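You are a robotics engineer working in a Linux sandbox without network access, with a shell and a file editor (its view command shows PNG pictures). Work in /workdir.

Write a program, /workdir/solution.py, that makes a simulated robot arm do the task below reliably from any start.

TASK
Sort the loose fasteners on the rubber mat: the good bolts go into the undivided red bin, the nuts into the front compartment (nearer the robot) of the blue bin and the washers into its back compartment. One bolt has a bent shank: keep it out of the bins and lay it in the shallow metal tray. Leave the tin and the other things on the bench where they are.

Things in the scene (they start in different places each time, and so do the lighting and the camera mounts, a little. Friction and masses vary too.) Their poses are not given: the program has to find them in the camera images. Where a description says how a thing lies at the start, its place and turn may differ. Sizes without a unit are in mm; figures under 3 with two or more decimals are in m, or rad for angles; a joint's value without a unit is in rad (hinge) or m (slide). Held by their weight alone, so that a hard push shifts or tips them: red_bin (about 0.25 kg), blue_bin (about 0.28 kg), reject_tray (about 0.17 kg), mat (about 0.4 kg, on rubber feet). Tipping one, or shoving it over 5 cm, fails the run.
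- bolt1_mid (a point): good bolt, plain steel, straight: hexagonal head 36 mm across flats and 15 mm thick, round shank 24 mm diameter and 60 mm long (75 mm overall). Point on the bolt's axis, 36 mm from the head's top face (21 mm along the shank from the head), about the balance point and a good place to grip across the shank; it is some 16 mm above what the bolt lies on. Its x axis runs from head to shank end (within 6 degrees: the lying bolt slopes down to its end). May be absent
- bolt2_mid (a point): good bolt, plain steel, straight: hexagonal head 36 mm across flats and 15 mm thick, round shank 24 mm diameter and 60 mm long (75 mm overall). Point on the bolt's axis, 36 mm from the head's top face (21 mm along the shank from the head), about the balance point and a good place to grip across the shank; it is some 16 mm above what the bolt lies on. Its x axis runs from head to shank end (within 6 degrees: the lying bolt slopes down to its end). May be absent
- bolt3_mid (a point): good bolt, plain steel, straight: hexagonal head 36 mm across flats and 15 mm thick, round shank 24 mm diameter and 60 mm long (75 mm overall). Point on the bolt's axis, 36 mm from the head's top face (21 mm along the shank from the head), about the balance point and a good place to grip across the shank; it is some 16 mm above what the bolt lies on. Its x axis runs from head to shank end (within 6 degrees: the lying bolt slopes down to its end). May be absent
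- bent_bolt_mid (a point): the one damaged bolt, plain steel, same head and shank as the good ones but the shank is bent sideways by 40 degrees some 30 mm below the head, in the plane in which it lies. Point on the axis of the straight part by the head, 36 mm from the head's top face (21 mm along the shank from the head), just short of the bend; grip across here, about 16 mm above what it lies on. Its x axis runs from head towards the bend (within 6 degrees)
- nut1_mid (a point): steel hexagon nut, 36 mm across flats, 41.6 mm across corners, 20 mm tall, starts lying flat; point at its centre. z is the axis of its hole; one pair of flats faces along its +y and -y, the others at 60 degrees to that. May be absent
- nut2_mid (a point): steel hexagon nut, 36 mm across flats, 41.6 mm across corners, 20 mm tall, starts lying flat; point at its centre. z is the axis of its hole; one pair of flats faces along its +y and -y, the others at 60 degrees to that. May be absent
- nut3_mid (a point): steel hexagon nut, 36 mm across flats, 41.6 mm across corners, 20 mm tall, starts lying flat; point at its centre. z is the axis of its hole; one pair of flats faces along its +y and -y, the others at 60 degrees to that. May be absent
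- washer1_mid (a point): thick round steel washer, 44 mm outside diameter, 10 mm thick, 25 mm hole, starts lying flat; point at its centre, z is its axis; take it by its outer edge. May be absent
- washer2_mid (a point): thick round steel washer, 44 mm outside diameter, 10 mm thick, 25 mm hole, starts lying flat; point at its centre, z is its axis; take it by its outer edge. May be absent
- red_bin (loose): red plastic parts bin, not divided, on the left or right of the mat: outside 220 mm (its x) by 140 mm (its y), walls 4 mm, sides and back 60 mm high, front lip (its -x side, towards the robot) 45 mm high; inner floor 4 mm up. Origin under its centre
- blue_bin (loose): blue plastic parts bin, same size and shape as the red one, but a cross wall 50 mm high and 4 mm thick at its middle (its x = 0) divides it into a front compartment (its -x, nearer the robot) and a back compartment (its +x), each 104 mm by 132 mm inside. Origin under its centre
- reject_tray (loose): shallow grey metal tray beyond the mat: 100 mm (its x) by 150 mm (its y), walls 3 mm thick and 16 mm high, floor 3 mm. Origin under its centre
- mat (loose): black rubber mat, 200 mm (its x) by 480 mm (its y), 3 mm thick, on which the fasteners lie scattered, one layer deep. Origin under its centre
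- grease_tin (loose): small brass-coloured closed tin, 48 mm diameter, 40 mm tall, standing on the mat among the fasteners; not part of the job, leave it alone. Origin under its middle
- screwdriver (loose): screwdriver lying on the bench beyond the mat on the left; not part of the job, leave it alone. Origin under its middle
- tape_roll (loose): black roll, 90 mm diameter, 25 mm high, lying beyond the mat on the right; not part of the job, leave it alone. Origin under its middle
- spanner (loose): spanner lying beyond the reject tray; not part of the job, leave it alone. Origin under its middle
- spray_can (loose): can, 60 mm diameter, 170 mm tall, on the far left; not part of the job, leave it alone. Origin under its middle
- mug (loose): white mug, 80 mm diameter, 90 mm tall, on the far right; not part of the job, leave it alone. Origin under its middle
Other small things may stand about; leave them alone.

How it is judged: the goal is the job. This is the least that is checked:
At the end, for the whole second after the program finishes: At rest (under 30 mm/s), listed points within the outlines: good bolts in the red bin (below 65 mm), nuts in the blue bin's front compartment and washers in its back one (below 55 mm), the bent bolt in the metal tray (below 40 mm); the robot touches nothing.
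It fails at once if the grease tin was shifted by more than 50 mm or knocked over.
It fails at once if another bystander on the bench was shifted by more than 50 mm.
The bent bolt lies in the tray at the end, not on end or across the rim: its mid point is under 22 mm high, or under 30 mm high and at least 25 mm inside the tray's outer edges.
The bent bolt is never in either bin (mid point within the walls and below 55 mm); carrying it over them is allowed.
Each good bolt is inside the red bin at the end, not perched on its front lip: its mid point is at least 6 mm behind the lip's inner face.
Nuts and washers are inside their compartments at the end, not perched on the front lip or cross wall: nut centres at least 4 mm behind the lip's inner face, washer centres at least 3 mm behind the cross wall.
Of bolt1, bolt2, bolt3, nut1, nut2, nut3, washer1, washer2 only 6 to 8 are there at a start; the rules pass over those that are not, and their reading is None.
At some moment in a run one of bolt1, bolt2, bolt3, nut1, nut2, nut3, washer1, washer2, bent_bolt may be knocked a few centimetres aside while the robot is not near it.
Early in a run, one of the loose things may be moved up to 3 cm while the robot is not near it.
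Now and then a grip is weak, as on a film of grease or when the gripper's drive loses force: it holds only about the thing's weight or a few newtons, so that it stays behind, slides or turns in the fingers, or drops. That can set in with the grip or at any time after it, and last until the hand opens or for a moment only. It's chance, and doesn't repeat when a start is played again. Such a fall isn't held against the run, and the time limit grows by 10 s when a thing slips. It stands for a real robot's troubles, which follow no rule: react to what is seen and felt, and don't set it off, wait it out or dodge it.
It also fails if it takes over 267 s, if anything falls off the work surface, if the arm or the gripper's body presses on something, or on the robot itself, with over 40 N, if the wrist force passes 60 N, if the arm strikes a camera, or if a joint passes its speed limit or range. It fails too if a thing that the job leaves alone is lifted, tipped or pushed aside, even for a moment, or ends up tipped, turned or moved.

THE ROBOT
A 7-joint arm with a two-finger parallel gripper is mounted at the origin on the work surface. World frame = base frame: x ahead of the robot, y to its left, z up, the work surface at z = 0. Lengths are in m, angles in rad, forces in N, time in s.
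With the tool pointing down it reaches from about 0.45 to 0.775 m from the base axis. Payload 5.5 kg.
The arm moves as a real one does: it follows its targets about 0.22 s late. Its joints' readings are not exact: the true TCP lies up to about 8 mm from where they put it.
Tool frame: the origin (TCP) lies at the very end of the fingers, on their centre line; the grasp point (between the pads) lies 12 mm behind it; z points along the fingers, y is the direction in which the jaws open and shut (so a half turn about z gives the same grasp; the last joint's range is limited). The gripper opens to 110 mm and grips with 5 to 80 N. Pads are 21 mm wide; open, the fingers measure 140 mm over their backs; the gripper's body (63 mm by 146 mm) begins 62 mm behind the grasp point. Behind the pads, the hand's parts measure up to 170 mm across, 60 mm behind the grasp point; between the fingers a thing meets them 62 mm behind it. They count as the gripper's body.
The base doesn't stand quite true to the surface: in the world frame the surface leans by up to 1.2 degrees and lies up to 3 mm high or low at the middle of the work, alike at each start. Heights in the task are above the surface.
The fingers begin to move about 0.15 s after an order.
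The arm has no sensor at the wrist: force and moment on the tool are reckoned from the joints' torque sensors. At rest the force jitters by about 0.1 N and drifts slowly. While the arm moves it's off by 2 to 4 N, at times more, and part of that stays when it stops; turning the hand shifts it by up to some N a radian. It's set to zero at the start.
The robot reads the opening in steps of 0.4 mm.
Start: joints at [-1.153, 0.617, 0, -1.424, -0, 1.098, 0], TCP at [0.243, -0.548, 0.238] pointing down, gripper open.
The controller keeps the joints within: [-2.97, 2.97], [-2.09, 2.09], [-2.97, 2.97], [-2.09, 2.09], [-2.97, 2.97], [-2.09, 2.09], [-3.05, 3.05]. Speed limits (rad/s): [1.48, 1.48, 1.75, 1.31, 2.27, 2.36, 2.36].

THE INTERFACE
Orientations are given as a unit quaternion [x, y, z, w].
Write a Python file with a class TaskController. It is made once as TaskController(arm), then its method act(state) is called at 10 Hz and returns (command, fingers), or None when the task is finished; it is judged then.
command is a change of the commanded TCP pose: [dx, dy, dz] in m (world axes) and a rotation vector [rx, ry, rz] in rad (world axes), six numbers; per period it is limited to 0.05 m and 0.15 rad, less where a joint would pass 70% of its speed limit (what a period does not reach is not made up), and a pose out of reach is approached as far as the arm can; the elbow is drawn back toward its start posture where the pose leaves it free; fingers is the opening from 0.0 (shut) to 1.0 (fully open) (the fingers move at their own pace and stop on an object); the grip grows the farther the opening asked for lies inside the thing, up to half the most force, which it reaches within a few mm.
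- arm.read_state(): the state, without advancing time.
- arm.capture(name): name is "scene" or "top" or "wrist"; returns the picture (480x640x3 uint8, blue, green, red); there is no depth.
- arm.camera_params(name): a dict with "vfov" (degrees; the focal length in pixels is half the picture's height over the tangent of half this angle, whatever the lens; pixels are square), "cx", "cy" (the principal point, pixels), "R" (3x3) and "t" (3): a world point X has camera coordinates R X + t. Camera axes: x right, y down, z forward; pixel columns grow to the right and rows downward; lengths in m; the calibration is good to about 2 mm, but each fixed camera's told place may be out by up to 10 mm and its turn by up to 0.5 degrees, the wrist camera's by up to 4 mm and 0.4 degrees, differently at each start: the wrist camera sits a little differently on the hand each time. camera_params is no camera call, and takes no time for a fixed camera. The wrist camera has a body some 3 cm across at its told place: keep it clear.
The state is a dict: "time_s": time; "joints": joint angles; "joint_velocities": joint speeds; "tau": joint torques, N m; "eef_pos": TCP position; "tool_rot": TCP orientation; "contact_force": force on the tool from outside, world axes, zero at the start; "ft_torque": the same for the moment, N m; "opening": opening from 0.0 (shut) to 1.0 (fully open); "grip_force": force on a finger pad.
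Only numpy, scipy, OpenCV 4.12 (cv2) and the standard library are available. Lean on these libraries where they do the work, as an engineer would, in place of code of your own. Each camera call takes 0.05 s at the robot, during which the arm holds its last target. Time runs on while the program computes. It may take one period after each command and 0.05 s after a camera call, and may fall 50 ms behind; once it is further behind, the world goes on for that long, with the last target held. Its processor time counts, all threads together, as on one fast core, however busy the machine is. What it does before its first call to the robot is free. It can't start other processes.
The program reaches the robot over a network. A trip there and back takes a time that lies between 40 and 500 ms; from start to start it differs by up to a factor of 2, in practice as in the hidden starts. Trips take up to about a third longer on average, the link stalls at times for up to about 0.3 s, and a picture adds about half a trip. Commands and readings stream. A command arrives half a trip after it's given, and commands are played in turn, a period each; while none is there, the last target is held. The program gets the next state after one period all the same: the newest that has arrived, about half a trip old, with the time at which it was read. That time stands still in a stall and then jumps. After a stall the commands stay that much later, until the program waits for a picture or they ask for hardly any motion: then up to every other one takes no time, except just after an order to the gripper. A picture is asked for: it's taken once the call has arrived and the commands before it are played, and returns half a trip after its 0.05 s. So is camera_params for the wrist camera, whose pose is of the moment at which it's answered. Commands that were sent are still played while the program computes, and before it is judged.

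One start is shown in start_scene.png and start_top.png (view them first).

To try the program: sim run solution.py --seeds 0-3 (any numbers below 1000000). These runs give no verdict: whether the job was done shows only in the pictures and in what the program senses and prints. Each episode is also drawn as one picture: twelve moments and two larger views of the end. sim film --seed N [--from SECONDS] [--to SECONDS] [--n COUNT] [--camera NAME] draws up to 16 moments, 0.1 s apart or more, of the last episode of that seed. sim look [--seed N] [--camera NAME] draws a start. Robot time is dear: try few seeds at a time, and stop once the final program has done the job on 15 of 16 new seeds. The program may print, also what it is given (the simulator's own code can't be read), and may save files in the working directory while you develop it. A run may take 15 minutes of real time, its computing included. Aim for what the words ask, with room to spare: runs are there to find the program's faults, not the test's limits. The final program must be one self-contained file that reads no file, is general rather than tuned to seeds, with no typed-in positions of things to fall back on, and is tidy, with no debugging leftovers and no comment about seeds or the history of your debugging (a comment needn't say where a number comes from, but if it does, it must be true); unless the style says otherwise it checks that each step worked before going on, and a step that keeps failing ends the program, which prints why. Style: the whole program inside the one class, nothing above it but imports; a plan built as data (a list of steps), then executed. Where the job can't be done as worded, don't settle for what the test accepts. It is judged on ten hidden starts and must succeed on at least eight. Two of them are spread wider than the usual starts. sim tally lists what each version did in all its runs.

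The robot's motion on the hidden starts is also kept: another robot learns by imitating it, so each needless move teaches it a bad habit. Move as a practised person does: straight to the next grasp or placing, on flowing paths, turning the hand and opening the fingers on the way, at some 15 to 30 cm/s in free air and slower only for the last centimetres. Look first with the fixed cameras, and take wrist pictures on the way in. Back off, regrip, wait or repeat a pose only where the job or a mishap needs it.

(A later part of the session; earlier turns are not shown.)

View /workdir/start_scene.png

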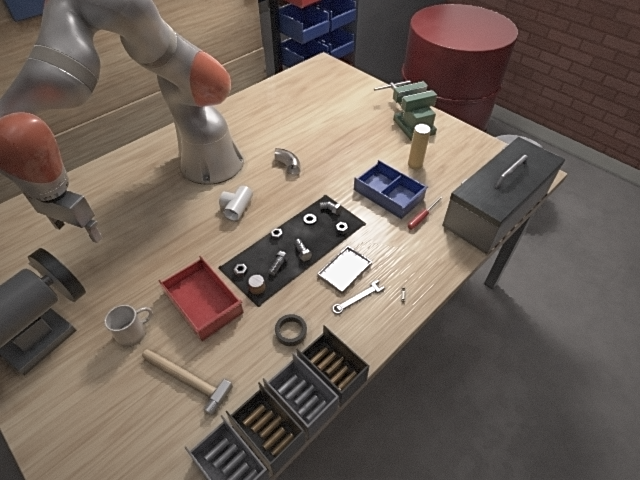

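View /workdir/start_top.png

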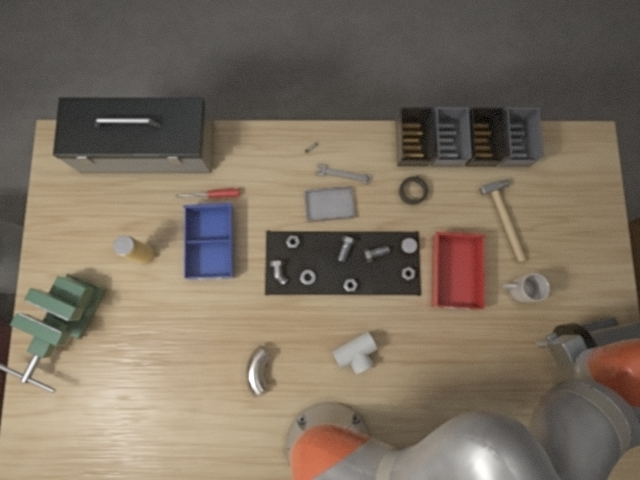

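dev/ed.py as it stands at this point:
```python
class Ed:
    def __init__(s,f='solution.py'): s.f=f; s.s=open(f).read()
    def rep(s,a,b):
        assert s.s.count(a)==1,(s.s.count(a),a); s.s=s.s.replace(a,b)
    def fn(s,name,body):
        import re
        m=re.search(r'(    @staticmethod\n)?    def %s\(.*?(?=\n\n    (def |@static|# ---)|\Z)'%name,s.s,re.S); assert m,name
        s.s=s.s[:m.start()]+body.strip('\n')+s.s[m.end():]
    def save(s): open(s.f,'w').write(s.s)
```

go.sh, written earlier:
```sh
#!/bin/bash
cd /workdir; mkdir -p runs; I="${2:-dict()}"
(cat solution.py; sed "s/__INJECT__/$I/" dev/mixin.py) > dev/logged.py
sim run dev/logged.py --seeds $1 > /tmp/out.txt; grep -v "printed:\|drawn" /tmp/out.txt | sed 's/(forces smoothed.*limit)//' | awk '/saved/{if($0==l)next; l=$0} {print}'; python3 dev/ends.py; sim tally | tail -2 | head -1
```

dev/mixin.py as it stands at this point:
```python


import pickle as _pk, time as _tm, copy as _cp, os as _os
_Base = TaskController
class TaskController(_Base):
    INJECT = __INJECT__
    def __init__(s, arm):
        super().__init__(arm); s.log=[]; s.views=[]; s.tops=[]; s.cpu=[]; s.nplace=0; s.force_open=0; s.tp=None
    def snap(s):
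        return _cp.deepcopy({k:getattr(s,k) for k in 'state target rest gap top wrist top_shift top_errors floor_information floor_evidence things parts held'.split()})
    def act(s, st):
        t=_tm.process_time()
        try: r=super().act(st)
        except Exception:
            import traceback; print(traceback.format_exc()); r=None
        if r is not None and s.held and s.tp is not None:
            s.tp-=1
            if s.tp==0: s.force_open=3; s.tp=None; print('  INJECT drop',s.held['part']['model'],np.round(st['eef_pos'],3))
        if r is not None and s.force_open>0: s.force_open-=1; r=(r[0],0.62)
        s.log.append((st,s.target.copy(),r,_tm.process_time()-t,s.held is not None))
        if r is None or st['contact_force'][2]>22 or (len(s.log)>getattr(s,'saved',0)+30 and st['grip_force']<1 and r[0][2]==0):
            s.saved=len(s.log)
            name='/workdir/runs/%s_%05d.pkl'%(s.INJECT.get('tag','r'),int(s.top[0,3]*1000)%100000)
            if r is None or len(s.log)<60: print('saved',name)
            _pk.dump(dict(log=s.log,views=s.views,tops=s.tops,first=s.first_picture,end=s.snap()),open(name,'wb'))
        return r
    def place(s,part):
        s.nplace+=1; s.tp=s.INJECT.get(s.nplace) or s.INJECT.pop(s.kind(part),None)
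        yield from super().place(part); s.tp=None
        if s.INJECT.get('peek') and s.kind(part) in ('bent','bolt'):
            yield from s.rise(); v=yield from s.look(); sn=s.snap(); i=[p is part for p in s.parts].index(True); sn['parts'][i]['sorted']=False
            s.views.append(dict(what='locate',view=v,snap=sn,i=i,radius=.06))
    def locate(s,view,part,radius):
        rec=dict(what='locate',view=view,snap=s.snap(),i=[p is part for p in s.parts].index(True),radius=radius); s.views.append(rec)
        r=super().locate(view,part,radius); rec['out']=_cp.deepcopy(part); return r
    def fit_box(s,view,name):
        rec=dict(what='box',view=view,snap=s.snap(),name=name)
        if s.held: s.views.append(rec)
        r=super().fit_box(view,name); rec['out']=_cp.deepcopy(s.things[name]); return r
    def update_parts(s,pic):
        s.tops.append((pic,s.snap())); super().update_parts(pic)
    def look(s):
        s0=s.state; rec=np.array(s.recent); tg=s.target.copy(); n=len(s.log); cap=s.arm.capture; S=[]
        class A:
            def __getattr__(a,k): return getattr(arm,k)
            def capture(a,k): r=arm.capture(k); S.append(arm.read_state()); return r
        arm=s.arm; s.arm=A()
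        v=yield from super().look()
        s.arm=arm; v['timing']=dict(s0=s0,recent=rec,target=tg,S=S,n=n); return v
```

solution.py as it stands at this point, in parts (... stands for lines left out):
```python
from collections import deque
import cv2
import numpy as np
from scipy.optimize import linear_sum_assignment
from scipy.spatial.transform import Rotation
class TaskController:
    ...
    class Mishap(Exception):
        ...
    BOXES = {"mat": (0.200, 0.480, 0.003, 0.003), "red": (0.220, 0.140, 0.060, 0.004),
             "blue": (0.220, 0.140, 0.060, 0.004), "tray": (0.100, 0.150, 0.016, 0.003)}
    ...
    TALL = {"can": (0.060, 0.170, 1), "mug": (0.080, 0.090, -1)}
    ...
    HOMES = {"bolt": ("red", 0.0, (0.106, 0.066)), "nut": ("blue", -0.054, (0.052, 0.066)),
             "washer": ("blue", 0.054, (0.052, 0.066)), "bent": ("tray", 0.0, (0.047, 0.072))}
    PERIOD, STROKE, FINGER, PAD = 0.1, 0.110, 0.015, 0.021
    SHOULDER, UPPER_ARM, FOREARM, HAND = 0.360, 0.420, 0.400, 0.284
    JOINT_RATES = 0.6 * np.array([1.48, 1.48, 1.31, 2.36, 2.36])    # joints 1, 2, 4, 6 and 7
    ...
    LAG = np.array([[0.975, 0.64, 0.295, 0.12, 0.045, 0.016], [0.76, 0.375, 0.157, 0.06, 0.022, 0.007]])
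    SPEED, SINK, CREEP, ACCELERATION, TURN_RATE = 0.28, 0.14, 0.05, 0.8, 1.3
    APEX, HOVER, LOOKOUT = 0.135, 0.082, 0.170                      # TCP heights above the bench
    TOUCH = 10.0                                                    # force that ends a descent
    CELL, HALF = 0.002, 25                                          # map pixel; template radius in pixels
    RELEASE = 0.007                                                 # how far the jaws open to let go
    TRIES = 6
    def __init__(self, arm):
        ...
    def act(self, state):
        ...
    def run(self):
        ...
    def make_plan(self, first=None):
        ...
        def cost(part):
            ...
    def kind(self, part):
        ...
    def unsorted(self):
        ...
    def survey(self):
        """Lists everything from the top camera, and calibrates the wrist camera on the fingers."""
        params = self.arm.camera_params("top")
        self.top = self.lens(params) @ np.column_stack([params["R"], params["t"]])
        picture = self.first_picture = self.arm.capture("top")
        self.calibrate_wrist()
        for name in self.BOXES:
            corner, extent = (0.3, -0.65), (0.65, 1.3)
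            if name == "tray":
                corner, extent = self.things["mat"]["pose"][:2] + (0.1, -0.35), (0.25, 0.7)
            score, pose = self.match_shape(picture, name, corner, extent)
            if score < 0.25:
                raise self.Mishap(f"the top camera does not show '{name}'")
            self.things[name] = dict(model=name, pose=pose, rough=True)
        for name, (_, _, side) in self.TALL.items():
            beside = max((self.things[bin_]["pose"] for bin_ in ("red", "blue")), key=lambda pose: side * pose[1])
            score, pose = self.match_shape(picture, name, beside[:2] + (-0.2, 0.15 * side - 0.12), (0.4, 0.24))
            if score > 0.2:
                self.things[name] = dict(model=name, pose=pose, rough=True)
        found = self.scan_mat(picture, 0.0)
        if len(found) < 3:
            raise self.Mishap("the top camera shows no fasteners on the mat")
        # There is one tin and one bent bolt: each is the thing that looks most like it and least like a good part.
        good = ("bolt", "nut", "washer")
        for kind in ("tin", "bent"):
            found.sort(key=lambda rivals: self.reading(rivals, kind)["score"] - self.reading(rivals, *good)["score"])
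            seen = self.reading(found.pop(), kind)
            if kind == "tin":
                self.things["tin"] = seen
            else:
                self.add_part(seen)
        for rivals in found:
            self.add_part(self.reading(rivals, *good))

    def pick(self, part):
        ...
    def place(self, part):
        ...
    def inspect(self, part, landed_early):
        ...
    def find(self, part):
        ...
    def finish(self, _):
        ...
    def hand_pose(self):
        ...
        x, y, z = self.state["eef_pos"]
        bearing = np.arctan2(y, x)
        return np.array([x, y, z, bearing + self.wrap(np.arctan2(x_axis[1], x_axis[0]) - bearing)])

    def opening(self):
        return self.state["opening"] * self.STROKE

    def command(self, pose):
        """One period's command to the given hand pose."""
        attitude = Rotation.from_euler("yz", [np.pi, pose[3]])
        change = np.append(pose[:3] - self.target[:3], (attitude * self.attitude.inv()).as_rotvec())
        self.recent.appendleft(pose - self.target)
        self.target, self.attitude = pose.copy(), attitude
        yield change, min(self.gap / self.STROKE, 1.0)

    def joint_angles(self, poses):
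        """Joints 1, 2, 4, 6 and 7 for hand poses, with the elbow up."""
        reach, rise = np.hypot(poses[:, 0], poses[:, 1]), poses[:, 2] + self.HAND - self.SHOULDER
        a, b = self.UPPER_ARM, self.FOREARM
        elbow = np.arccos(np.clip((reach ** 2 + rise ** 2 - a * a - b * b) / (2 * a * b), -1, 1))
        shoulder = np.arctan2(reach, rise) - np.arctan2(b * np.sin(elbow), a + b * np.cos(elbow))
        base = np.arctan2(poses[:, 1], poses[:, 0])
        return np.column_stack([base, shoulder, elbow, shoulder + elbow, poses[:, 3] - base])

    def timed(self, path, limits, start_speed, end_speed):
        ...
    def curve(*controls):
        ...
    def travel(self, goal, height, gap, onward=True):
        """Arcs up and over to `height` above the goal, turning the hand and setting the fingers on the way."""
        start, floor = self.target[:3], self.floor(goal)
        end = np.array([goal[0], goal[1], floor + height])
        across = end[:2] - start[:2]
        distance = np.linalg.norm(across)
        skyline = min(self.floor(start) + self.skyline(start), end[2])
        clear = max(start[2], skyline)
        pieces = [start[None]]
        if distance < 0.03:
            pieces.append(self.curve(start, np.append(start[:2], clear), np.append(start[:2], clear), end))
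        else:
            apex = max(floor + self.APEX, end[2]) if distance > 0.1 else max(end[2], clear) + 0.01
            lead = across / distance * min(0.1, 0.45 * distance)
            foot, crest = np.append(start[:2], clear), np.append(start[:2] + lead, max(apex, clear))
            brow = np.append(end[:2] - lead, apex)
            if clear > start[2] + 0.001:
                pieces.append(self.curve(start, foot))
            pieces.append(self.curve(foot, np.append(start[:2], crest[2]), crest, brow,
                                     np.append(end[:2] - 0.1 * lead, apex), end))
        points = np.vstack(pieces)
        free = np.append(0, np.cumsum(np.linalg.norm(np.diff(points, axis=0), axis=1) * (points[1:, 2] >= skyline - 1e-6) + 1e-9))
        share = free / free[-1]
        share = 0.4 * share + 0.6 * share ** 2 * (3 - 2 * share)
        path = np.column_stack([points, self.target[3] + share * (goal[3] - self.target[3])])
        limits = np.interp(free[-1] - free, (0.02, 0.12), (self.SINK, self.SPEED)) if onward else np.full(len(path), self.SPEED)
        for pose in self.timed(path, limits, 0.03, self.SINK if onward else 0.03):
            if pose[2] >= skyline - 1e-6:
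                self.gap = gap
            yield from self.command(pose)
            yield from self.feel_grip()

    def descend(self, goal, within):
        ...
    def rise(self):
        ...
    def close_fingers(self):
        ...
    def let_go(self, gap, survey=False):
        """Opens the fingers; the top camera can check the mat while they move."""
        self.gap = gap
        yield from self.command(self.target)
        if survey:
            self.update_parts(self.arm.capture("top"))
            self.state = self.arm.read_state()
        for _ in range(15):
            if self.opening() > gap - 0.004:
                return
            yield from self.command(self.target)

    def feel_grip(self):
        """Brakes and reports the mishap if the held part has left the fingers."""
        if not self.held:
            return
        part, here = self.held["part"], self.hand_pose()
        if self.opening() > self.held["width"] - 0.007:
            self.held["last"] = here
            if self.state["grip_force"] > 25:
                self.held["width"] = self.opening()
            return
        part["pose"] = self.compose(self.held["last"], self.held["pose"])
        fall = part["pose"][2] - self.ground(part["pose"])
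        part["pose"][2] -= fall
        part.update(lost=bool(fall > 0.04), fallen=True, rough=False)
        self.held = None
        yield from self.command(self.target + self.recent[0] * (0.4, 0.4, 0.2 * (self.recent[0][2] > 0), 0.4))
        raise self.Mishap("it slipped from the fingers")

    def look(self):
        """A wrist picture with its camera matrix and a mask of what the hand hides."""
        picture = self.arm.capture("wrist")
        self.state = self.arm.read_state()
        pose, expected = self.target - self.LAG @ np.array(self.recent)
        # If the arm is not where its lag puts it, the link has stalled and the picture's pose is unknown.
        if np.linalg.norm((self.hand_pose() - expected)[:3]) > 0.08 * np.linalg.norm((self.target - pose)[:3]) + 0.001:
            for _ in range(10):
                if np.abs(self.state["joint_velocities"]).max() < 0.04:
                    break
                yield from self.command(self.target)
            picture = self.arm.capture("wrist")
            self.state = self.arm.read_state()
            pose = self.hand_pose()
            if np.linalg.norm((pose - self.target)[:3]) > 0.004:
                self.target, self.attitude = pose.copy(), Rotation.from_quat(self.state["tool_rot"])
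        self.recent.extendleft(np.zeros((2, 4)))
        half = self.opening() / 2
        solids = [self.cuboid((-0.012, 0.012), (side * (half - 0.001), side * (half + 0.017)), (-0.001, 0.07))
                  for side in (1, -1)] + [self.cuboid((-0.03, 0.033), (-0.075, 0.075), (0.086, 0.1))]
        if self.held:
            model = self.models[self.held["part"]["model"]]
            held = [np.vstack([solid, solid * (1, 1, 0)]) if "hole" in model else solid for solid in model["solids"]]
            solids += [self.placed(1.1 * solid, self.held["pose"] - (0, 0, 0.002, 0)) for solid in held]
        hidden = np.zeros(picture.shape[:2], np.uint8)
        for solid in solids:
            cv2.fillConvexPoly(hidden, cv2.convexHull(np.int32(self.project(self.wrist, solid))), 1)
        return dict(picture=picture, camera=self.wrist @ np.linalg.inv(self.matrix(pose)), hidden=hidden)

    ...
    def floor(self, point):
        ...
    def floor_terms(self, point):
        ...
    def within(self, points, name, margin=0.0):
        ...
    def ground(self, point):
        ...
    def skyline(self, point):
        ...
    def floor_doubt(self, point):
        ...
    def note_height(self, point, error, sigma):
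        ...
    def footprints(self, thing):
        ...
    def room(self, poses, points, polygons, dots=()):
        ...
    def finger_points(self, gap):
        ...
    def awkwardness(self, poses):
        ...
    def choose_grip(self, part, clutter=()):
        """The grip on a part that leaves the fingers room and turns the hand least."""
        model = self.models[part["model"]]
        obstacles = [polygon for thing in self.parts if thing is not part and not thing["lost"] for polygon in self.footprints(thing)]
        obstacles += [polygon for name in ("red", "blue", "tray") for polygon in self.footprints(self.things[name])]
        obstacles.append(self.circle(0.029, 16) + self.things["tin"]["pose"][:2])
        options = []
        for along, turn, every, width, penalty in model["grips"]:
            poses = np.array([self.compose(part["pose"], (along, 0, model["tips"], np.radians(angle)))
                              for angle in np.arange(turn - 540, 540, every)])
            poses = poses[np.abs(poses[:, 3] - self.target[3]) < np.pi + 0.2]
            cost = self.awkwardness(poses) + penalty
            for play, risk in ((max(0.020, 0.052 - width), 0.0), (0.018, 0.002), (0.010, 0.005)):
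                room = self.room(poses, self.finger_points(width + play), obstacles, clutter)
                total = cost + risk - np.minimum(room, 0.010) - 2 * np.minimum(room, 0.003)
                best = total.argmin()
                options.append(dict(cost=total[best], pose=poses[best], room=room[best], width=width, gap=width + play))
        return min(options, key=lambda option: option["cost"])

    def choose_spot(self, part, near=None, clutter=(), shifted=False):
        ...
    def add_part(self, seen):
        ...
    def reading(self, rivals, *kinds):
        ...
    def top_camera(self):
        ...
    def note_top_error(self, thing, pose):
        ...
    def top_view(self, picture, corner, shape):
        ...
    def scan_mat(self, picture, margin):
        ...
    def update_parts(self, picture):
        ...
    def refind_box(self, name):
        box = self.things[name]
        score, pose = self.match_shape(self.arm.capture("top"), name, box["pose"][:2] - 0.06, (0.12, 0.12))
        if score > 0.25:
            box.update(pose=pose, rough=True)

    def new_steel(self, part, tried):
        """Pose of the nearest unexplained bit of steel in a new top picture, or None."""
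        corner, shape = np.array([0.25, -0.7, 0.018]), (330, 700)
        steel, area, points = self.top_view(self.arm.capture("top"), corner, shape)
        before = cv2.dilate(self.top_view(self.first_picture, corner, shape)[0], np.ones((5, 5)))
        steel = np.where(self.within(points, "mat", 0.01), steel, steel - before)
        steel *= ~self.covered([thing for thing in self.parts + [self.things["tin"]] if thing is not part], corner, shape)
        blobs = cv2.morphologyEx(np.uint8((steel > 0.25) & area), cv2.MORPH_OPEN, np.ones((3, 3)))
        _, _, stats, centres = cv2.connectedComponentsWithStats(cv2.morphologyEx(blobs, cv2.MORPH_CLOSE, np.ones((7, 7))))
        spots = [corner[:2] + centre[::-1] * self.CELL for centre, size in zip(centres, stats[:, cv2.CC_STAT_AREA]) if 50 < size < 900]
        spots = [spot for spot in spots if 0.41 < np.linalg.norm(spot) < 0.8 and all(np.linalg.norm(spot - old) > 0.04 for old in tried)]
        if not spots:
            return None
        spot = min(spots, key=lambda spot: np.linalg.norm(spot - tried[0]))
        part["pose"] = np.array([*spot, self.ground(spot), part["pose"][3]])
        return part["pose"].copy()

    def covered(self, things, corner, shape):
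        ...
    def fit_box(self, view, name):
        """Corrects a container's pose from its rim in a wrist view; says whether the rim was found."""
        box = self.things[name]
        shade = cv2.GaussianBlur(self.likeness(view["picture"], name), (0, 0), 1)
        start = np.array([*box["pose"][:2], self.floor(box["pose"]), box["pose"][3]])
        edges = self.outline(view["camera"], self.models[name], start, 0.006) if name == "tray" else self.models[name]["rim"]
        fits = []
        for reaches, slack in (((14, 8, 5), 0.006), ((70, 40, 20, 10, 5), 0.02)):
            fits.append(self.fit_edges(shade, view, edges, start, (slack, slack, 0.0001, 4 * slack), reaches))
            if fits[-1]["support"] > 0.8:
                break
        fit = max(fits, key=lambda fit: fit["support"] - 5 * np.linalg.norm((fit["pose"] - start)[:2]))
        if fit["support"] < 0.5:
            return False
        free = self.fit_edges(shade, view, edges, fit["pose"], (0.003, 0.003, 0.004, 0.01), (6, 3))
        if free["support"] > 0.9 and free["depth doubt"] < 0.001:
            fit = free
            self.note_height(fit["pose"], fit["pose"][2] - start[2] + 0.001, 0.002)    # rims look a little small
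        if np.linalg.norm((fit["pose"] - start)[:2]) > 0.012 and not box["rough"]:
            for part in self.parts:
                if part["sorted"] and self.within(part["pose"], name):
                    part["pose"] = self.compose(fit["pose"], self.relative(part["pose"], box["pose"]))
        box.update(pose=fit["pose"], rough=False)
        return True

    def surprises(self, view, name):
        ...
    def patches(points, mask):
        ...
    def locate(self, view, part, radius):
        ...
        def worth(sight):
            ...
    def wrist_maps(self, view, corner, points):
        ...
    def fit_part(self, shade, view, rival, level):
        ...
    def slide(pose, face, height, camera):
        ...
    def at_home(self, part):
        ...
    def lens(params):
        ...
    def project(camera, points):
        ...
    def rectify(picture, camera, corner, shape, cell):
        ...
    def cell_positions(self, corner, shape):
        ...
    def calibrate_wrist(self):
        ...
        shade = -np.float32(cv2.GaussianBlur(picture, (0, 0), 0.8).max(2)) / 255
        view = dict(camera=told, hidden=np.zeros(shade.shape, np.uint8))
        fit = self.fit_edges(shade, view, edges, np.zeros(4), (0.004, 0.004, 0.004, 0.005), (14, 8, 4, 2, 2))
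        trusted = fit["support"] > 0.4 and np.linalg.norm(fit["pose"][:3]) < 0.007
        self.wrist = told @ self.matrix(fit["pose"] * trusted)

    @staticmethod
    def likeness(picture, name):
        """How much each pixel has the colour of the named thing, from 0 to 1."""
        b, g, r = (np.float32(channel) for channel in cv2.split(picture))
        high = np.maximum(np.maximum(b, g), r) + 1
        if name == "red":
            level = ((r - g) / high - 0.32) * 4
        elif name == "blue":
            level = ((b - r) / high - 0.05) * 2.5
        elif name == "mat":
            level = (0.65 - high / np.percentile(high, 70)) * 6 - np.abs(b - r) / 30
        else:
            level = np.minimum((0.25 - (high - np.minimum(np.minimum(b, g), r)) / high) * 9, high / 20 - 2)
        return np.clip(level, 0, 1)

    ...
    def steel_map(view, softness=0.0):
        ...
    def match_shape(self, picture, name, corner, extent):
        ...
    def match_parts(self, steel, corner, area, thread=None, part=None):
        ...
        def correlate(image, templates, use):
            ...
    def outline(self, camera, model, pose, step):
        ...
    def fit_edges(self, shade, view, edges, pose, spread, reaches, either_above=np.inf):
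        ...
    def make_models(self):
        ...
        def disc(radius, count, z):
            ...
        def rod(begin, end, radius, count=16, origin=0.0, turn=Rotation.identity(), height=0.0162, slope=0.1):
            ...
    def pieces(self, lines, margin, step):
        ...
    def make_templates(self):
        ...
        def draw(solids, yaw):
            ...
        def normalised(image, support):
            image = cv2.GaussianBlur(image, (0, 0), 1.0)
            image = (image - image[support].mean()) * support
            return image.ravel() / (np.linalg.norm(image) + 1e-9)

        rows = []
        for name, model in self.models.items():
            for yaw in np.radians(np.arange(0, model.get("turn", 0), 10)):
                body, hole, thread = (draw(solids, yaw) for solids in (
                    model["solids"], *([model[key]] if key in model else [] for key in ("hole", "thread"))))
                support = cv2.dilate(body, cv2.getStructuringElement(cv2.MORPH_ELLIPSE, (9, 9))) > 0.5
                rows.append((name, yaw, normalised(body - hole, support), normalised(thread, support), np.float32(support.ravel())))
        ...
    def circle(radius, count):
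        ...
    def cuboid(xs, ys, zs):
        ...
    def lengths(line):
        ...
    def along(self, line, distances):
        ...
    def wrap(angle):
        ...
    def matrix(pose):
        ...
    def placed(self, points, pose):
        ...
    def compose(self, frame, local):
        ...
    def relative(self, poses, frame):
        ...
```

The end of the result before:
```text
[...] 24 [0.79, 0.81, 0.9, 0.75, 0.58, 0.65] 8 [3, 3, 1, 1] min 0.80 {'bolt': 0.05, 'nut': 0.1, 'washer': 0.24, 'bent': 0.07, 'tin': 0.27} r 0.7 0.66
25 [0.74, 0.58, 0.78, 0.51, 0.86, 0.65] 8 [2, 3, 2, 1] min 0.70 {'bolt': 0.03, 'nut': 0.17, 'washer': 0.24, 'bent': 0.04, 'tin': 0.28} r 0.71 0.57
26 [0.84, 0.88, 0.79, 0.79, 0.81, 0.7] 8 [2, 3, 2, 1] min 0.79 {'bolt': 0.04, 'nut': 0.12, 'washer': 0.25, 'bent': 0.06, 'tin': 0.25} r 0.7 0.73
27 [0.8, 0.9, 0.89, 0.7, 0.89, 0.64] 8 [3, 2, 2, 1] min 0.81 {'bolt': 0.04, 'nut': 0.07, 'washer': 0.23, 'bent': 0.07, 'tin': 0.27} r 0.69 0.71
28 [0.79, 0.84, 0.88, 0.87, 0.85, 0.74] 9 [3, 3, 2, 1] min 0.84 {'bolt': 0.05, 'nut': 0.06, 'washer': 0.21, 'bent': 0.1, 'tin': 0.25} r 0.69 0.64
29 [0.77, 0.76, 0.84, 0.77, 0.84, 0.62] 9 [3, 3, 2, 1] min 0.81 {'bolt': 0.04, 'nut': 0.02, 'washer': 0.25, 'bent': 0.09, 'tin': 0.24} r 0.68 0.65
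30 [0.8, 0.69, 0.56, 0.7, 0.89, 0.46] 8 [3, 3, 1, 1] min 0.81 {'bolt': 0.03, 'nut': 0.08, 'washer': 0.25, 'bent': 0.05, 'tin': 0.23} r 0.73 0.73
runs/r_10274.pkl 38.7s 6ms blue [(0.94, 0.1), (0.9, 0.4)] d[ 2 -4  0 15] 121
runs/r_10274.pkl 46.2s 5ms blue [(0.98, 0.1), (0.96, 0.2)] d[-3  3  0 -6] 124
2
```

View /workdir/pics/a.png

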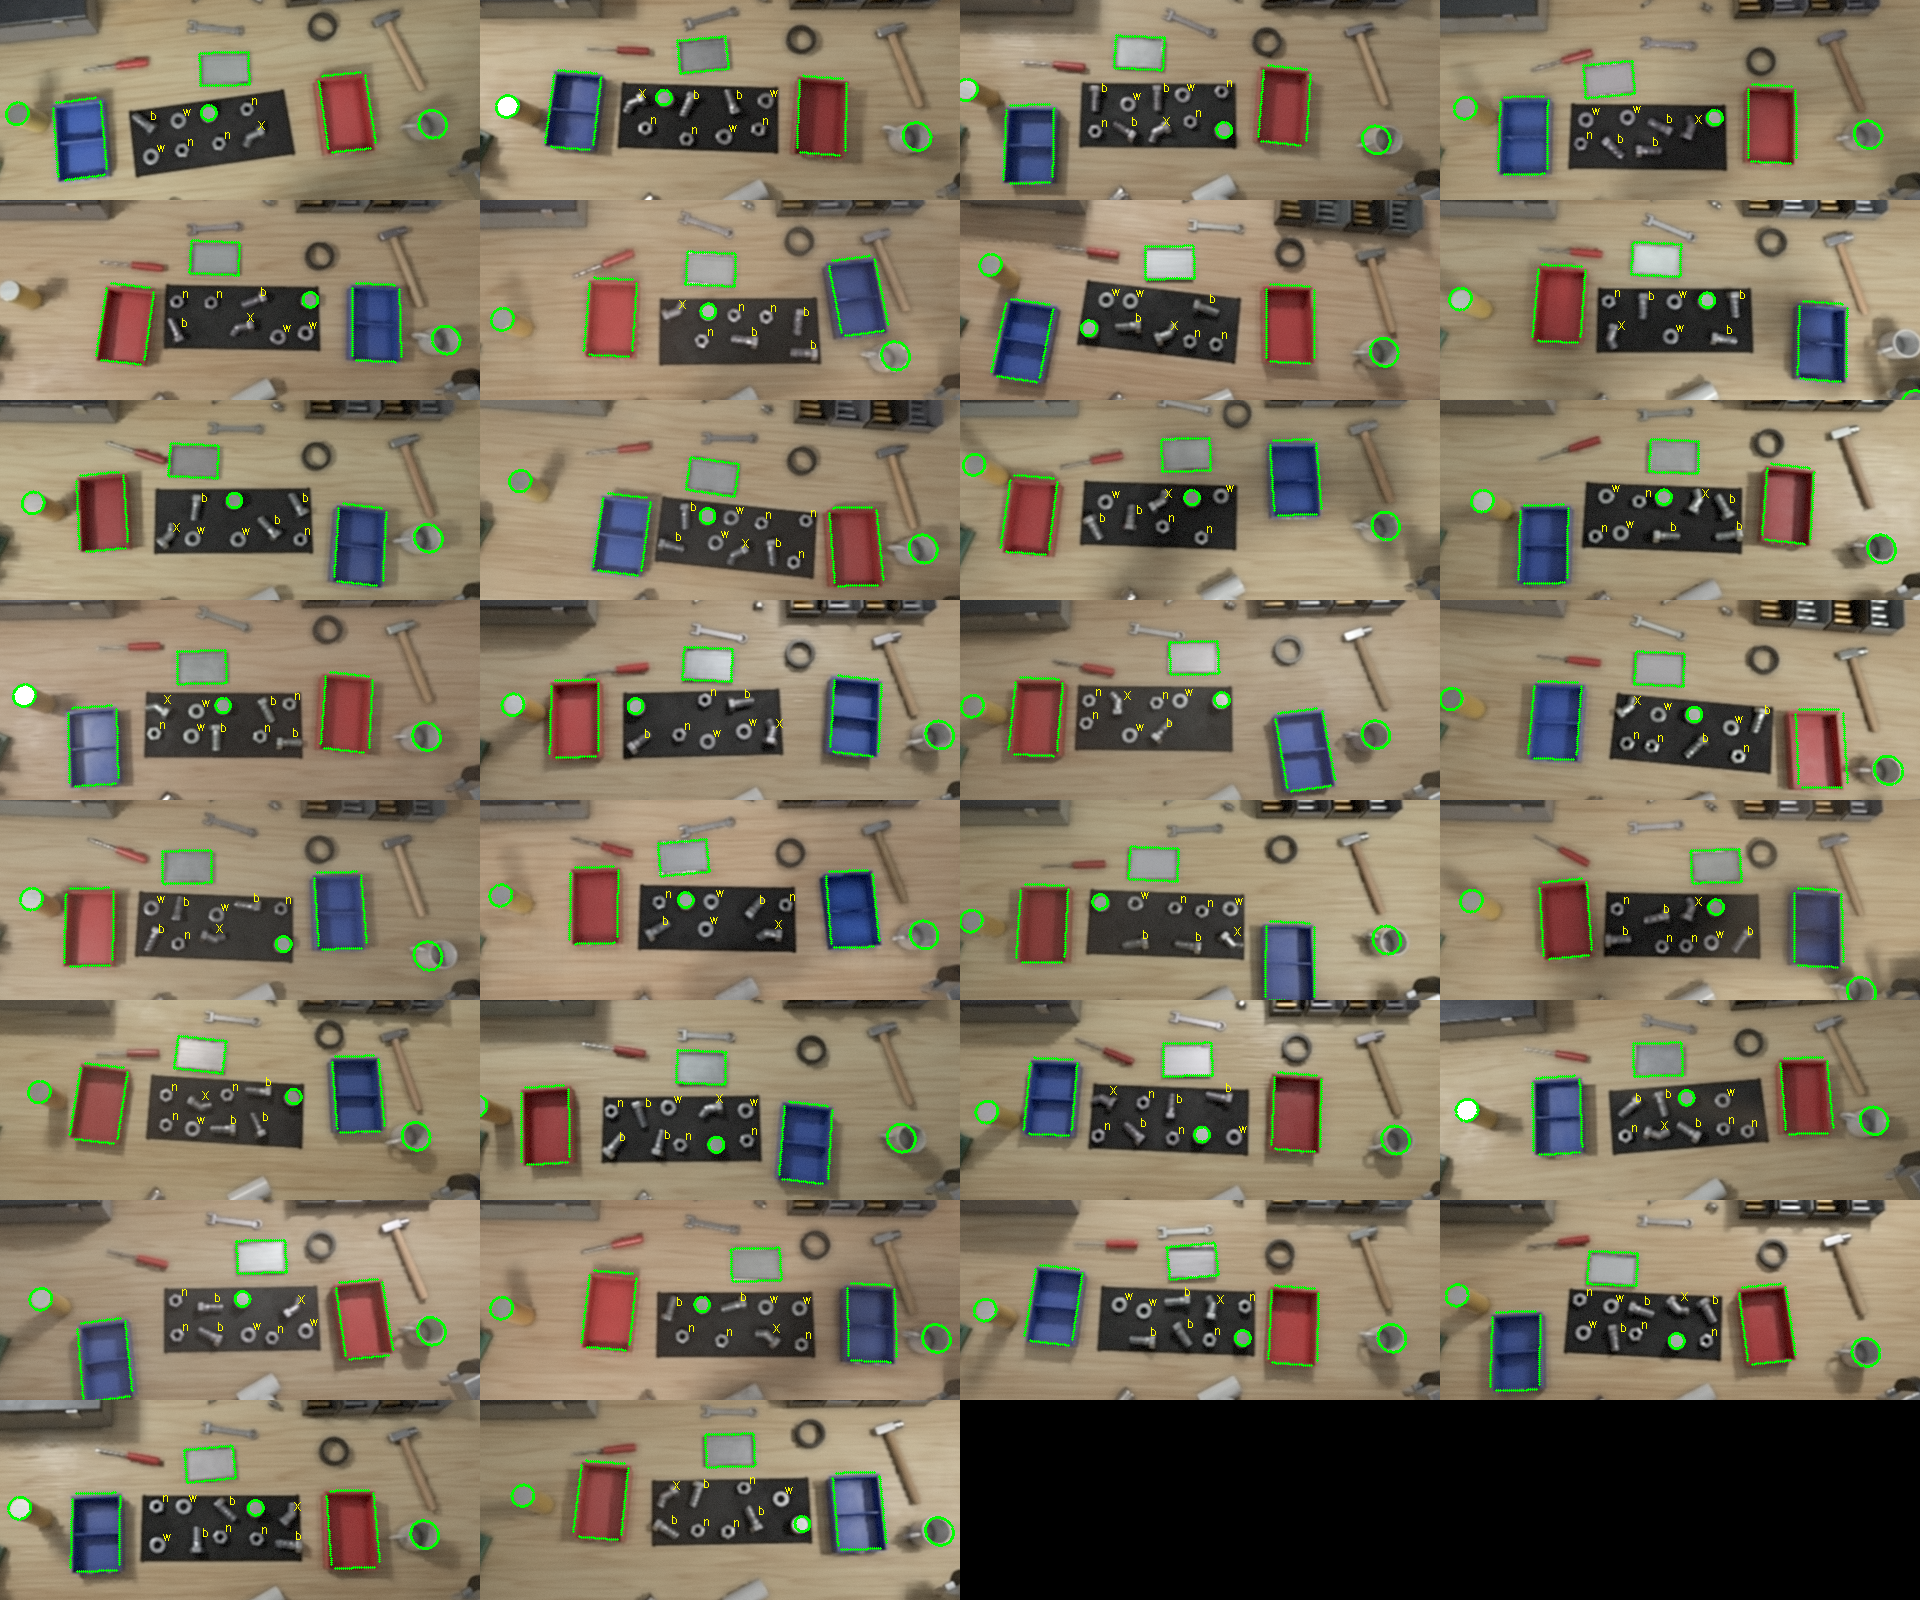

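```bash
cd /workdir; cat > dev/e4.py <<'E'
from ed import Ed
e=Ed()
e.rep("def likeness(picture, name):","def likeness(picture, name, strictness=0.0):")
e.rep("((r - g) / high - 0.32) * 4","((r - g) / high - 0.2 - strictness) * 4")
e.rep('self.likeness(view["picture"], name)','self.likeness(view["picture"], name, 0.12)')
e.fn('top_view','''
    def top_picture(self):
        """A picture from the top camera in which the arm, and nothing else, is black."""
        picture = np.maximum(self.arm.capture("top"), 1)
        base, shoulder = self.state["joints"][:2]
        elbow = self.UPPER_ARM * np.array([np.sin(shoulder) * np.cos(base), np.sin(shoulder) * np.sin(base), np.cos(shoulder)])
        links = np.array([(0, 0, 0), (0, 0, self.SHOULDER), elbow + (0, 0, self.SHOULDER),
                          self.state["eef_pos"] + (0, 0, self.HAND), self.state["eef_pos"] + (0, 0, 0.04)])
        for link in zip(links, links[1:]):
            girth = np.vstack([np.column_stack([self.circle(0.09, 8), np.zeros(8)]) + end for end in link])
            cv2.fillConvexPoly(picture, cv2.convexHull(np.int32(self.project(self.top_camera(), girth))), (0, 0, 0))
        return picture

    def top_view(self, picture, corner, shape):
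        """Steel map of a top picture, the cells that are well clear of the arm, and all cells' positions."""
        view = self.rectify(picture, self.top_camera(), corner, shape, self.CELL)
        clear = cv2.erode(view[..., 0], np.ones((35, 35))) > 0
        return self.steel_map(view, 0.3), clear, self.cell_positions(corner, shape)
''')
e.s=e.s.replace('self.first_picture = self.arm.capture("top")','self.first_picture = self.top_picture()').replace('update_parts(self.arm.capture("top"))','update_parts(self.top_picture())').replace('match_shape(self.arm.capture("top")','match_shape(self.top_picture()').replace('top_view(self.arm.capture("top")','top_view(self.top_picture()')
e.rep('''                support = cv2.dilate(body,''','''                shine = cv2.erode(body, np.ones((3, 3))) * thread.any()      # a bolt is brightest along its middle
                support = cv2.dilate(body,''')
e.rep("normalised(body - hole, support)","normalised(body - hole + shine, support)")
# reach
e.rep('''        points = np.vstack(pieces)
''','''        points = np.vstack(pieces)
        radii = np.linalg.norm(points[:, :2], axis=1, keepdims=True)
        lack = min(0.45, radii[0, 0], radii[-1, 0]) - radii.min()       # bow out around the arm's base
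        if lack > 0:
            inner = (radii.min() + lack + 0.03 - radii) / (lack + 0.03)
            ends = np.linalg.norm(points[:, :2] - start[:2], axis=1) * np.linalg.norm(points[:, :2] - end[:2], axis=1)
            points[:, :2] *= 1 + lack * (ends / ends[radii.argmin()])[:, None] / radii
'''.replace("            inner = (radii.min() + lack + 0.03 - radii) / (lack + 0.03)\n",""))
e.rep('''        attitude = Rotation.from_euler("yz", [np.pi, pose[3]])
''','''        attitude = self.hand_turn(pose) * Rotation.from_euler("y", np.pi)
''')
e.rep('''    def command(self, pose):''','''    def lean(self, poses):
        """How far the hand leans, wrist outward, to get at places just beyond its upright reach."""
        radius = np.hypot(poses[..., 0], poses[..., 1])
        return (np.clip(radius, 0.425, 0.795) - radius) / self.HAND

    def hand_turn(self, pose):
        sideways = np.array([-pose[1], pose[0], 0]) / np.hypot(*pose[:2])
        return Rotation.from_rotvec(self.lean(pose) * sideways) * Rotation.from_euler("z", pose[3])

    def command(self, pose):''')
e.rep('''        reach, rise = np.hypot(poses[:, 0], poses[:, 1]), poses[:, 2] + self.HAND - self.SHOULDER
''','''        reach = np.hypot(poses[:, 0], poses[:, 1]) + self.HAND * self.lean(poses)
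        rise = poses[:, 2] + self.HAND - self.SHOULDER
''')
e.rep('''        return dict(picture=picture, camera=self.wrist @ np.linalg.inv(self.matrix(pose)), hidden=hidden)''','''        hand = self.matrix(pose)
        hand[:3, :3] = self.hand_turn(pose).as_matrix()
        return dict(picture=picture, camera=self.wrist @ np.linalg.inv(hand), hidden=hidden)''')
e.rep('''            cost = self.awkwardness(poses) + penalty
''','''            twist = poses[:, 3] - np.arctan2(poses[:, 1], poses[:, 0])
            dip = np.abs(self.lean(poses)) * (self.PAD / 2 + np.abs(np.sin(twist)) * (width / 2 + 0.025))
            poses[:, 2] += dip
            cost = self.awkwardness(poses) + penalty + 2 * dip
''')
e.rep("if 0.41 < np.linalg.norm(spot) < 0.8 and","if 0.36 < np.linalg.norm(spot) < 0.84 and")
e.rep('''            self.held["last"] = here
''','''            if self.state["grip_force"] > 1:
                self.held["last"] = here + self.recent[2] * (1.5, 1.5, 0, 0)       # where it would land
''')
e.rep("fall > 0.04","fall > 0.05")
e.save()
m=Ed('dev/mixin.py')
m.rep("s.force_open=3; s.tp=None;","s.force_open=2; s.ow=s.held['width']+.004; s.tp=None;"); m.rep("r=(r[0],0.62)","r=(r[0],s.ow/.11)")
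m.save()
E
PYTHONPATH=dev python3 dev/e4.py; export OPENBLAS_NUM_THREADS=1; python3 dev/surv.py 1 30 | cut -c1-150; rm -rf old; mv runs old; dev/go.sh 8-11 "{1:9,3:14,5:19,'bent':13}"
```

View /workdir/pics/ends.png

```text
1 [0.84, 0.6, 0.8, 0.71, 0.82, 0.63] 7 [1, 3, 2, 1] min 0.85 {'bolt': 0.07, 'nut': 0.09, 'washer': 0.27, 'bent': 0.04, 'tin': 0.25} r 0.67 0.66
2 [0.84, 0.61, 0.82, 0.76, 0.71, 0.62] 9 [3, 3, 2, 1] min 0.80 {'bolt': 0.07, 'nut': 0.04, 'washer': 0.28, 'bent': 0.05, 'tin': 0.26} r 0.71 0.7
3 [0.84, 0.68, 0.87, 0.73, 0.91, 0.48] 9 [3, 3, 2, 1] min 0.80 {'bolt': 0.04, 'nut': 0.12, 'washer': 0.25, 'bent': 0.09, 'tin': 0.26} r 0.73 0.67
4 [0.87, 0.8, 0.9, 0.78, 0.86, 0.69] 7 [3, 1, 2, 1] min 0.84 {'bolt': 0.05, 'nut': 0.1, 'washer': 0.22, 'bent': 0.08, 'tin': 0.25} r 0.66 0.66
5 [0.88, 0.77, 0.78, 0.86, 0.14, 0.66] 7 [2, 2, 2, 1] min 0.84 {'bolt': 0.04, 'nut': 0.11, 'washer': 0.23, 'bent': 0.05, 'tin': 0.26} r 0.7 0.7
6 [0.78, 0.72, 0.84, 0.76, 0.81, 0.63] 7 [3, 3, 0, 1] min 0.82 {'bolt': 0.04, 'nut': 0.08, 'washer': 0, 'bent': 0.09, 'tin': 0.24} r 0.67 0.76
7 [0.84, 0.63, 0.83, 0.7, 0.85, 0.72] 7 [2, 2, 2, 1] min 0.83 {'bolt': 0.03, 'nut': 0, 'washer': 0.26, 'bent': 0.07, 'tin': 0.25} r 0.69 0.68
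8 [0.84, 0.75, 0.88, 0.62, 0.92, 0.56] 8 [4, 1, 2, 1] min 0.65 {'bolt': 0.05, 'nut': 0.06, 'washer': 0.21, 'bent': 0.06, 'tin': 0.05} r 0.7 0.67
9 [0.85, 0.78, 0.82, 0.8, 0.87, 0.6] 7 [3, 1, 2, 1] min 0.84 {'bolt': 0.06, 'nut': 0, 'washer': 0.24, 'bent': 0.06, 'tin': 0.26} r 0.7 0.62
10 [0.82, 0.61, 0.85, 0.85, 0.81, 0.64] 9 [3, 3, 2, 1] min 0.78 {'bolt': 0.01, 'nut': 0.16, 'washer': 0.25, 'bent': 0.03, 'tin': 0.27} r 0.64 0.57
11 [0.82, 0.72, 0.83, 0.78, 0.82, 0.64] 7 [2, 2, 2, 1] min 0.86 {'bolt': 0.05, 'nut': 0.09, 'washer': 0.2, 'bent': 0.09, 'tin': 0.26} r 0.71 0.75
12 [0.83, 0.61, 0.8, 0.74, 0.91, 0.41] 8 [3, 2, 2, 1] min 0.88 {'bolt': 0.07, 'nut': 0, 'washer': 0.26, 'bent': 0.1, 'tin': 0.24} r 0.71 0.6
13 [0.8, 0.6, 0.54, 0.76, 0.68, 0.66] 9 [3, 3, 2, 1] min 0.83 {'bolt': 0.04, 'nut': 0.08, 'washer': 0.25, 'bent': 0.08, 'tin': 0.27} r 0.68 0.62
14 [0.84, 0.53, 0.78, 0.53, 0.86, 0.57] 7 [2, 2, 2, 1] min 0.82 {'bolt': 0.05, 'nut': 0.13, 'washer': 0.26, 'bent': 0.06, 'tin': 0.26} r 0.68 0.72
15 [0.8, 0.65, 0.79, 0.59, 0.8, 0.59] 7 [1, 3, 2, 1] min 0.80 {'bolt': 0.06, 'nut': 0.14, 'washer': 0.24, 'bent': 0.09, 'tin': 0.25} r 0.7 0.57
16 [0.8, 0.53, 0.83, 0.74, 0.82, 0.68] 8 [2, 3, 2, 1] min 0.82 {'bolt': 0.07, 'nut': 0.03, 'washer': 0.26, 'bent': 0.08, 'tin': 0.24} r 0.67 0.64
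17 [0.79, 0.69, 0.85, 0.67, 0.84, 0.54] 8 [3, 2, 2, 1] min 0.74 {'bolt': 0.05, 'nut': 0.16, 'washer': 0.22, 'bent': 0.06, 'tin': 0.27} r 0.68 0.67
18 [0.83, 0.79, 0.69, 0.74, 0.88, 0.65] 7 [2, 2, 2, 1] min 0.86 {'bolt': 0.07, 'nut': 0.07, 'washer': 0.22, 'bent': 0.06, 'tin': 0.25} r 0.7 0.72
19 [0.81, 0.8, 0.77, 0.77, 0.85, 0.33] 7 [2, 2, 2, 1] min 0.76 {'bolt': 0.03, 'nut': 0.13, 'washer': 0.23, 'bent': 0.05, 'tin': 0.27} r 0.69 0.52
20 [0.85, 0.79, 0.58, 0.84, 0.82, 0.7] 8 [3, 3, 1, 1] min 0.84 {'bolt': 0.06, 'nut': 0.11, 'washer': 0.22, 'bent': 0.11, 'tin': 0.27} r 0.69 0.69
21 [0.78, 0.77, 0.9, 0.8, 0.77, 0.74] 8 [3, 3, 1, 1] min 0.72 {'bolt': 0.03, 'nut': 0.1, 'washer': 0.24, 'bent': 0.07, 'tin': 0.29} r 0.72 0.74
22 [0.8, 0.69, 0.81, 0.56, 0.89, 0.45] 9 [3, 3, 2, 1] min 0.78 {'bolt': 0.03, 'nut': 0.12, 'washer': 0.26, 'bent': 0.07, 'tin': 0.26} r 0.67 0.57
23 [0.85, 0.72, 0.85, 0.68, 0.9, 0.48] 8 [3, 3, 1, 1] min 0.81 {'bolt': 0.03, 'nut': 0.1, 'washer': 0.27, 'bent': 0, 'tin': 0.24} r 0.7 0.74
24 [0.79, 0.68, 0.9, 0.75, 0.58, 0.65] 8 [3, 3, 1, 1] min 0.85 {'bolt': 0.07, 'nut': 0.1, 'washer': 0.24, 'bent': 0.07, 'tin': 0.27} r 0.7 0.66
25 [0.73, 0.65, 0.78, 0.51, 0.86, 0.65] 8 [2, 3, 2, 1] min 0.77 {'bolt': 0.04, 'nut': 0.17, 'washer': 0.24, 'bent': 0.06, 'tin': 0.28} r 0.71 0.57
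26 [0.84, 0.75, 0.79, 0.79, 0.81, 0.7] 8 [2, 3, 2, 1] min 0.83 {'bolt': 0.05, 'nut': 0.12, 'washer': 0.25, 'bent': 0.07, 'tin': 0.25} r 0.7 0.73
27 [0.8, 0.76, 0.89, 0.7, 0.89, 0.64] 8 [3, 2, 2, 1] min 0.85 {'bolt': 0.05, 'nut': 0.07, 'washer': 0.23, 'bent': 0.08, 'tin': 0.27} r 0.69 0.71
28 [0.79, 0.71, 0.88, 0.87, 0.85, 0.74] 10 [4, 3, 2, 1] min 0.64 {'bolt': 0.06, 'nut': 0.07, 'washer': 0.21, 'bent': 0.11, 'tin': 0.25} r 0.69 0.64
29 [0.77, 0.52, 0.84, 0.77, 0.84, 0.62] 9 [3, 3, 2, 1] min 0.84 {'bolt': 0.03, 'nut': 0.02, 'washer': 0.25, 'bent': 0, 'tin': 0.24} r 0.68 0.65
30 [0.8, 0.71, 0.56, 0.7, 0.89, 0.46] 8 [3, 3, 1, 1] min 0.85 {'bolt': 0.04, 'nut': 0.08, 'washer': 0.25, 'bent': 0.05, 'tin': 0.23} r 0.73 0.73
seed 8: stopped at 121.34 s: the program stopped with an error, or used up its computing time (121.34 s, 2.45 s of it while the program computed)
  peaks : {'wrist_N': 7.2, 'joint_speed': 0.6}
    Traceback (most recent call last):
      File "/workdir/dev/logged.py", line 1151, in act
        _pk.dump(dict(log=s.log,views=s.views,tops=s.tops,first=s.first_picture,end=s.snap()),open(name,'wb'))
        ~~~~~~~~^^^^^^^^^^^^^^^^^^^^^^^^^^^^^^^^^^^^^^^^^^^^^^^^^^^^^^^^^^^^^^^^^^^^^^^^^^^^^^^^^^^^^^^^^^^^^^
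    OSError: [Errno 27] File too large
    saved /workdir/runs/r_36216.pkl
      INJECT drop washer [ 0.46  -0.022  0.101]
    6.3 s, place washer: it slipped from the fingers.
      INJECT drop bolt [ 0.511 -0.071  0.13 ]
    19.2 s, place bolt: it slipped from the fingers.
    22.2 s, pick bolt: there is no room for the fingers.
      INJECT drop nut [ 0.479 -0.093  0.138]
    34.1 s, place nut: it slipped from the fingers.
    36.9 s, pick nut: the wrist camera does not show it.
    64.7 s, pick bolt: the wrist camera does not show it.
    70.2 s, find bolt: it is nowhere to be seen.
    71.9 s, pick bolt: the wrist camera does not show it.
    77.2 s, find bolt: it is nowhere to be seen.
    81.6 s, place bent: it slipped from the fingers.
    89.2 s, pick bolt: the wrist camera does not show it.
    95.5 s, find bolt: it is nowhere to be seen.
    105.6 s, pick bolt: there is no room for the fingers.
    106.0 s, pick bolt: there is no room for the fingers.
    113.0 s, find bolt: it is nowhere to be seen.
seed 9: ran (72.62 s, 2.27 s of it while the program computed)
  peaks : {'wrist_N': 7.03, 'joint_speed': 0.56}
    saved /workdir/runs/r_36208.pkl
      INJECT drop nut [ 0.456 -0.22   0.106]
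    5.5 s, place nut: it slipped from the fingers.
      INJECT drop bolt [ 0.542 -0.038  0.129]
    11.3 s, place bolt: it slipped from the fingers.
    15.2 s, pick bolt: the fingers closed to 52 mm.
    15.9 s, pick bolt: there is no room for the fingers.
      INJECT drop bolt [0.484 0.158 0.138]
    28.5 s, place bolt: it slipped from the fingers.
    45.0 s, pick bolt: there is no room for the fingers.
    46.4 s, pick bent: the wrist camera does not show it.
      INJECT drop bent 0 [0.436 0.238 0.127]
    59.2 s, place bent: it slipped from the fingers.
    68.5 s, pick bolt: there is no room for the fingers.
    69.1 s, pick bolt: there is no room for the fingers.
    69.4 s, pick bolt: there is no room for the fingers.
    69.9 s, pick bolt: there is no room for the fingers.
    70.5 s, pick bolt: there is no room for the fingers.
    71.2 s, pick bolt: there is no room for the fingers.
    Stopped: this bolt failed 6 times.
seed 10: ran (94.82 s, 2.02 s of it while the program computed)
  peaks : {'wrist_N': 7.39, 'joint_speed': 0.57}
    saved /workdir/runs/r_27743.pkl
      INJECT drop nut [ 0.422 -0.203  0.103]
    5.4 s, place nut: it slipped from the fingers.
      INJECT drop bolt [ 0.449 -0.023  0.131]
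    19.5 s, place bolt: it slipped from the fingers.
      INJECT drop nut [0.476 0.007 0.135]
    33.4 s, place nut: it slipped from the fingers.
    49.0 s, pick bolt: the wrist camera does not show it.
      INJECT drop bent 0 [ 0.526 -0.052  0.125]
    85.7 s, place bent: it slipped from the fingers.
    89.8 s, pick bent: the fingers closed to 41 mm.
    90.5 s, pick bent: the wrist camera does not show it.
    92.5 s, pick bent: there is no room for the fingers.
    92.9 s, pick bent: there is no room for the fingers.
    93.3 s, pick bent: there is no room for the fingers.
    Stopped: this bent failed 6 times.
seed 11: stopped at 56.62 s: the force at the wrist passed 60 N (56.62 s, 1.0 s of it while the program computed)
  peaks : {'wrist_N': 66.84, 'joint_speed': 0.57}
    saved /workdir/runs/r_52952.pkl
      INJECT drop nut [ 0.449 -0.023  0.09 ]
    6.2 s, place nut: it slipped from the fingers.
      INJECT drop washer [ 0.629 -0.198  0.135]
    18.1 s, place washer: it slipped from the fingers.
      INJECT drop nut [ 0.505 -0.165  0.135]
    24.9 s, place nut: it slipped from the fingers.
      INJECT drop bent 0 [0.642 0.062 0.132]
    53.0 s, place bent: it slipped from the fingers.
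4 run
version 9, dev/logged.py: 4 runs, on seeds 8-11; peak wrist force 67 N, highest fall 88 mm, largest shift of a thing to be left alone 0 mm
```

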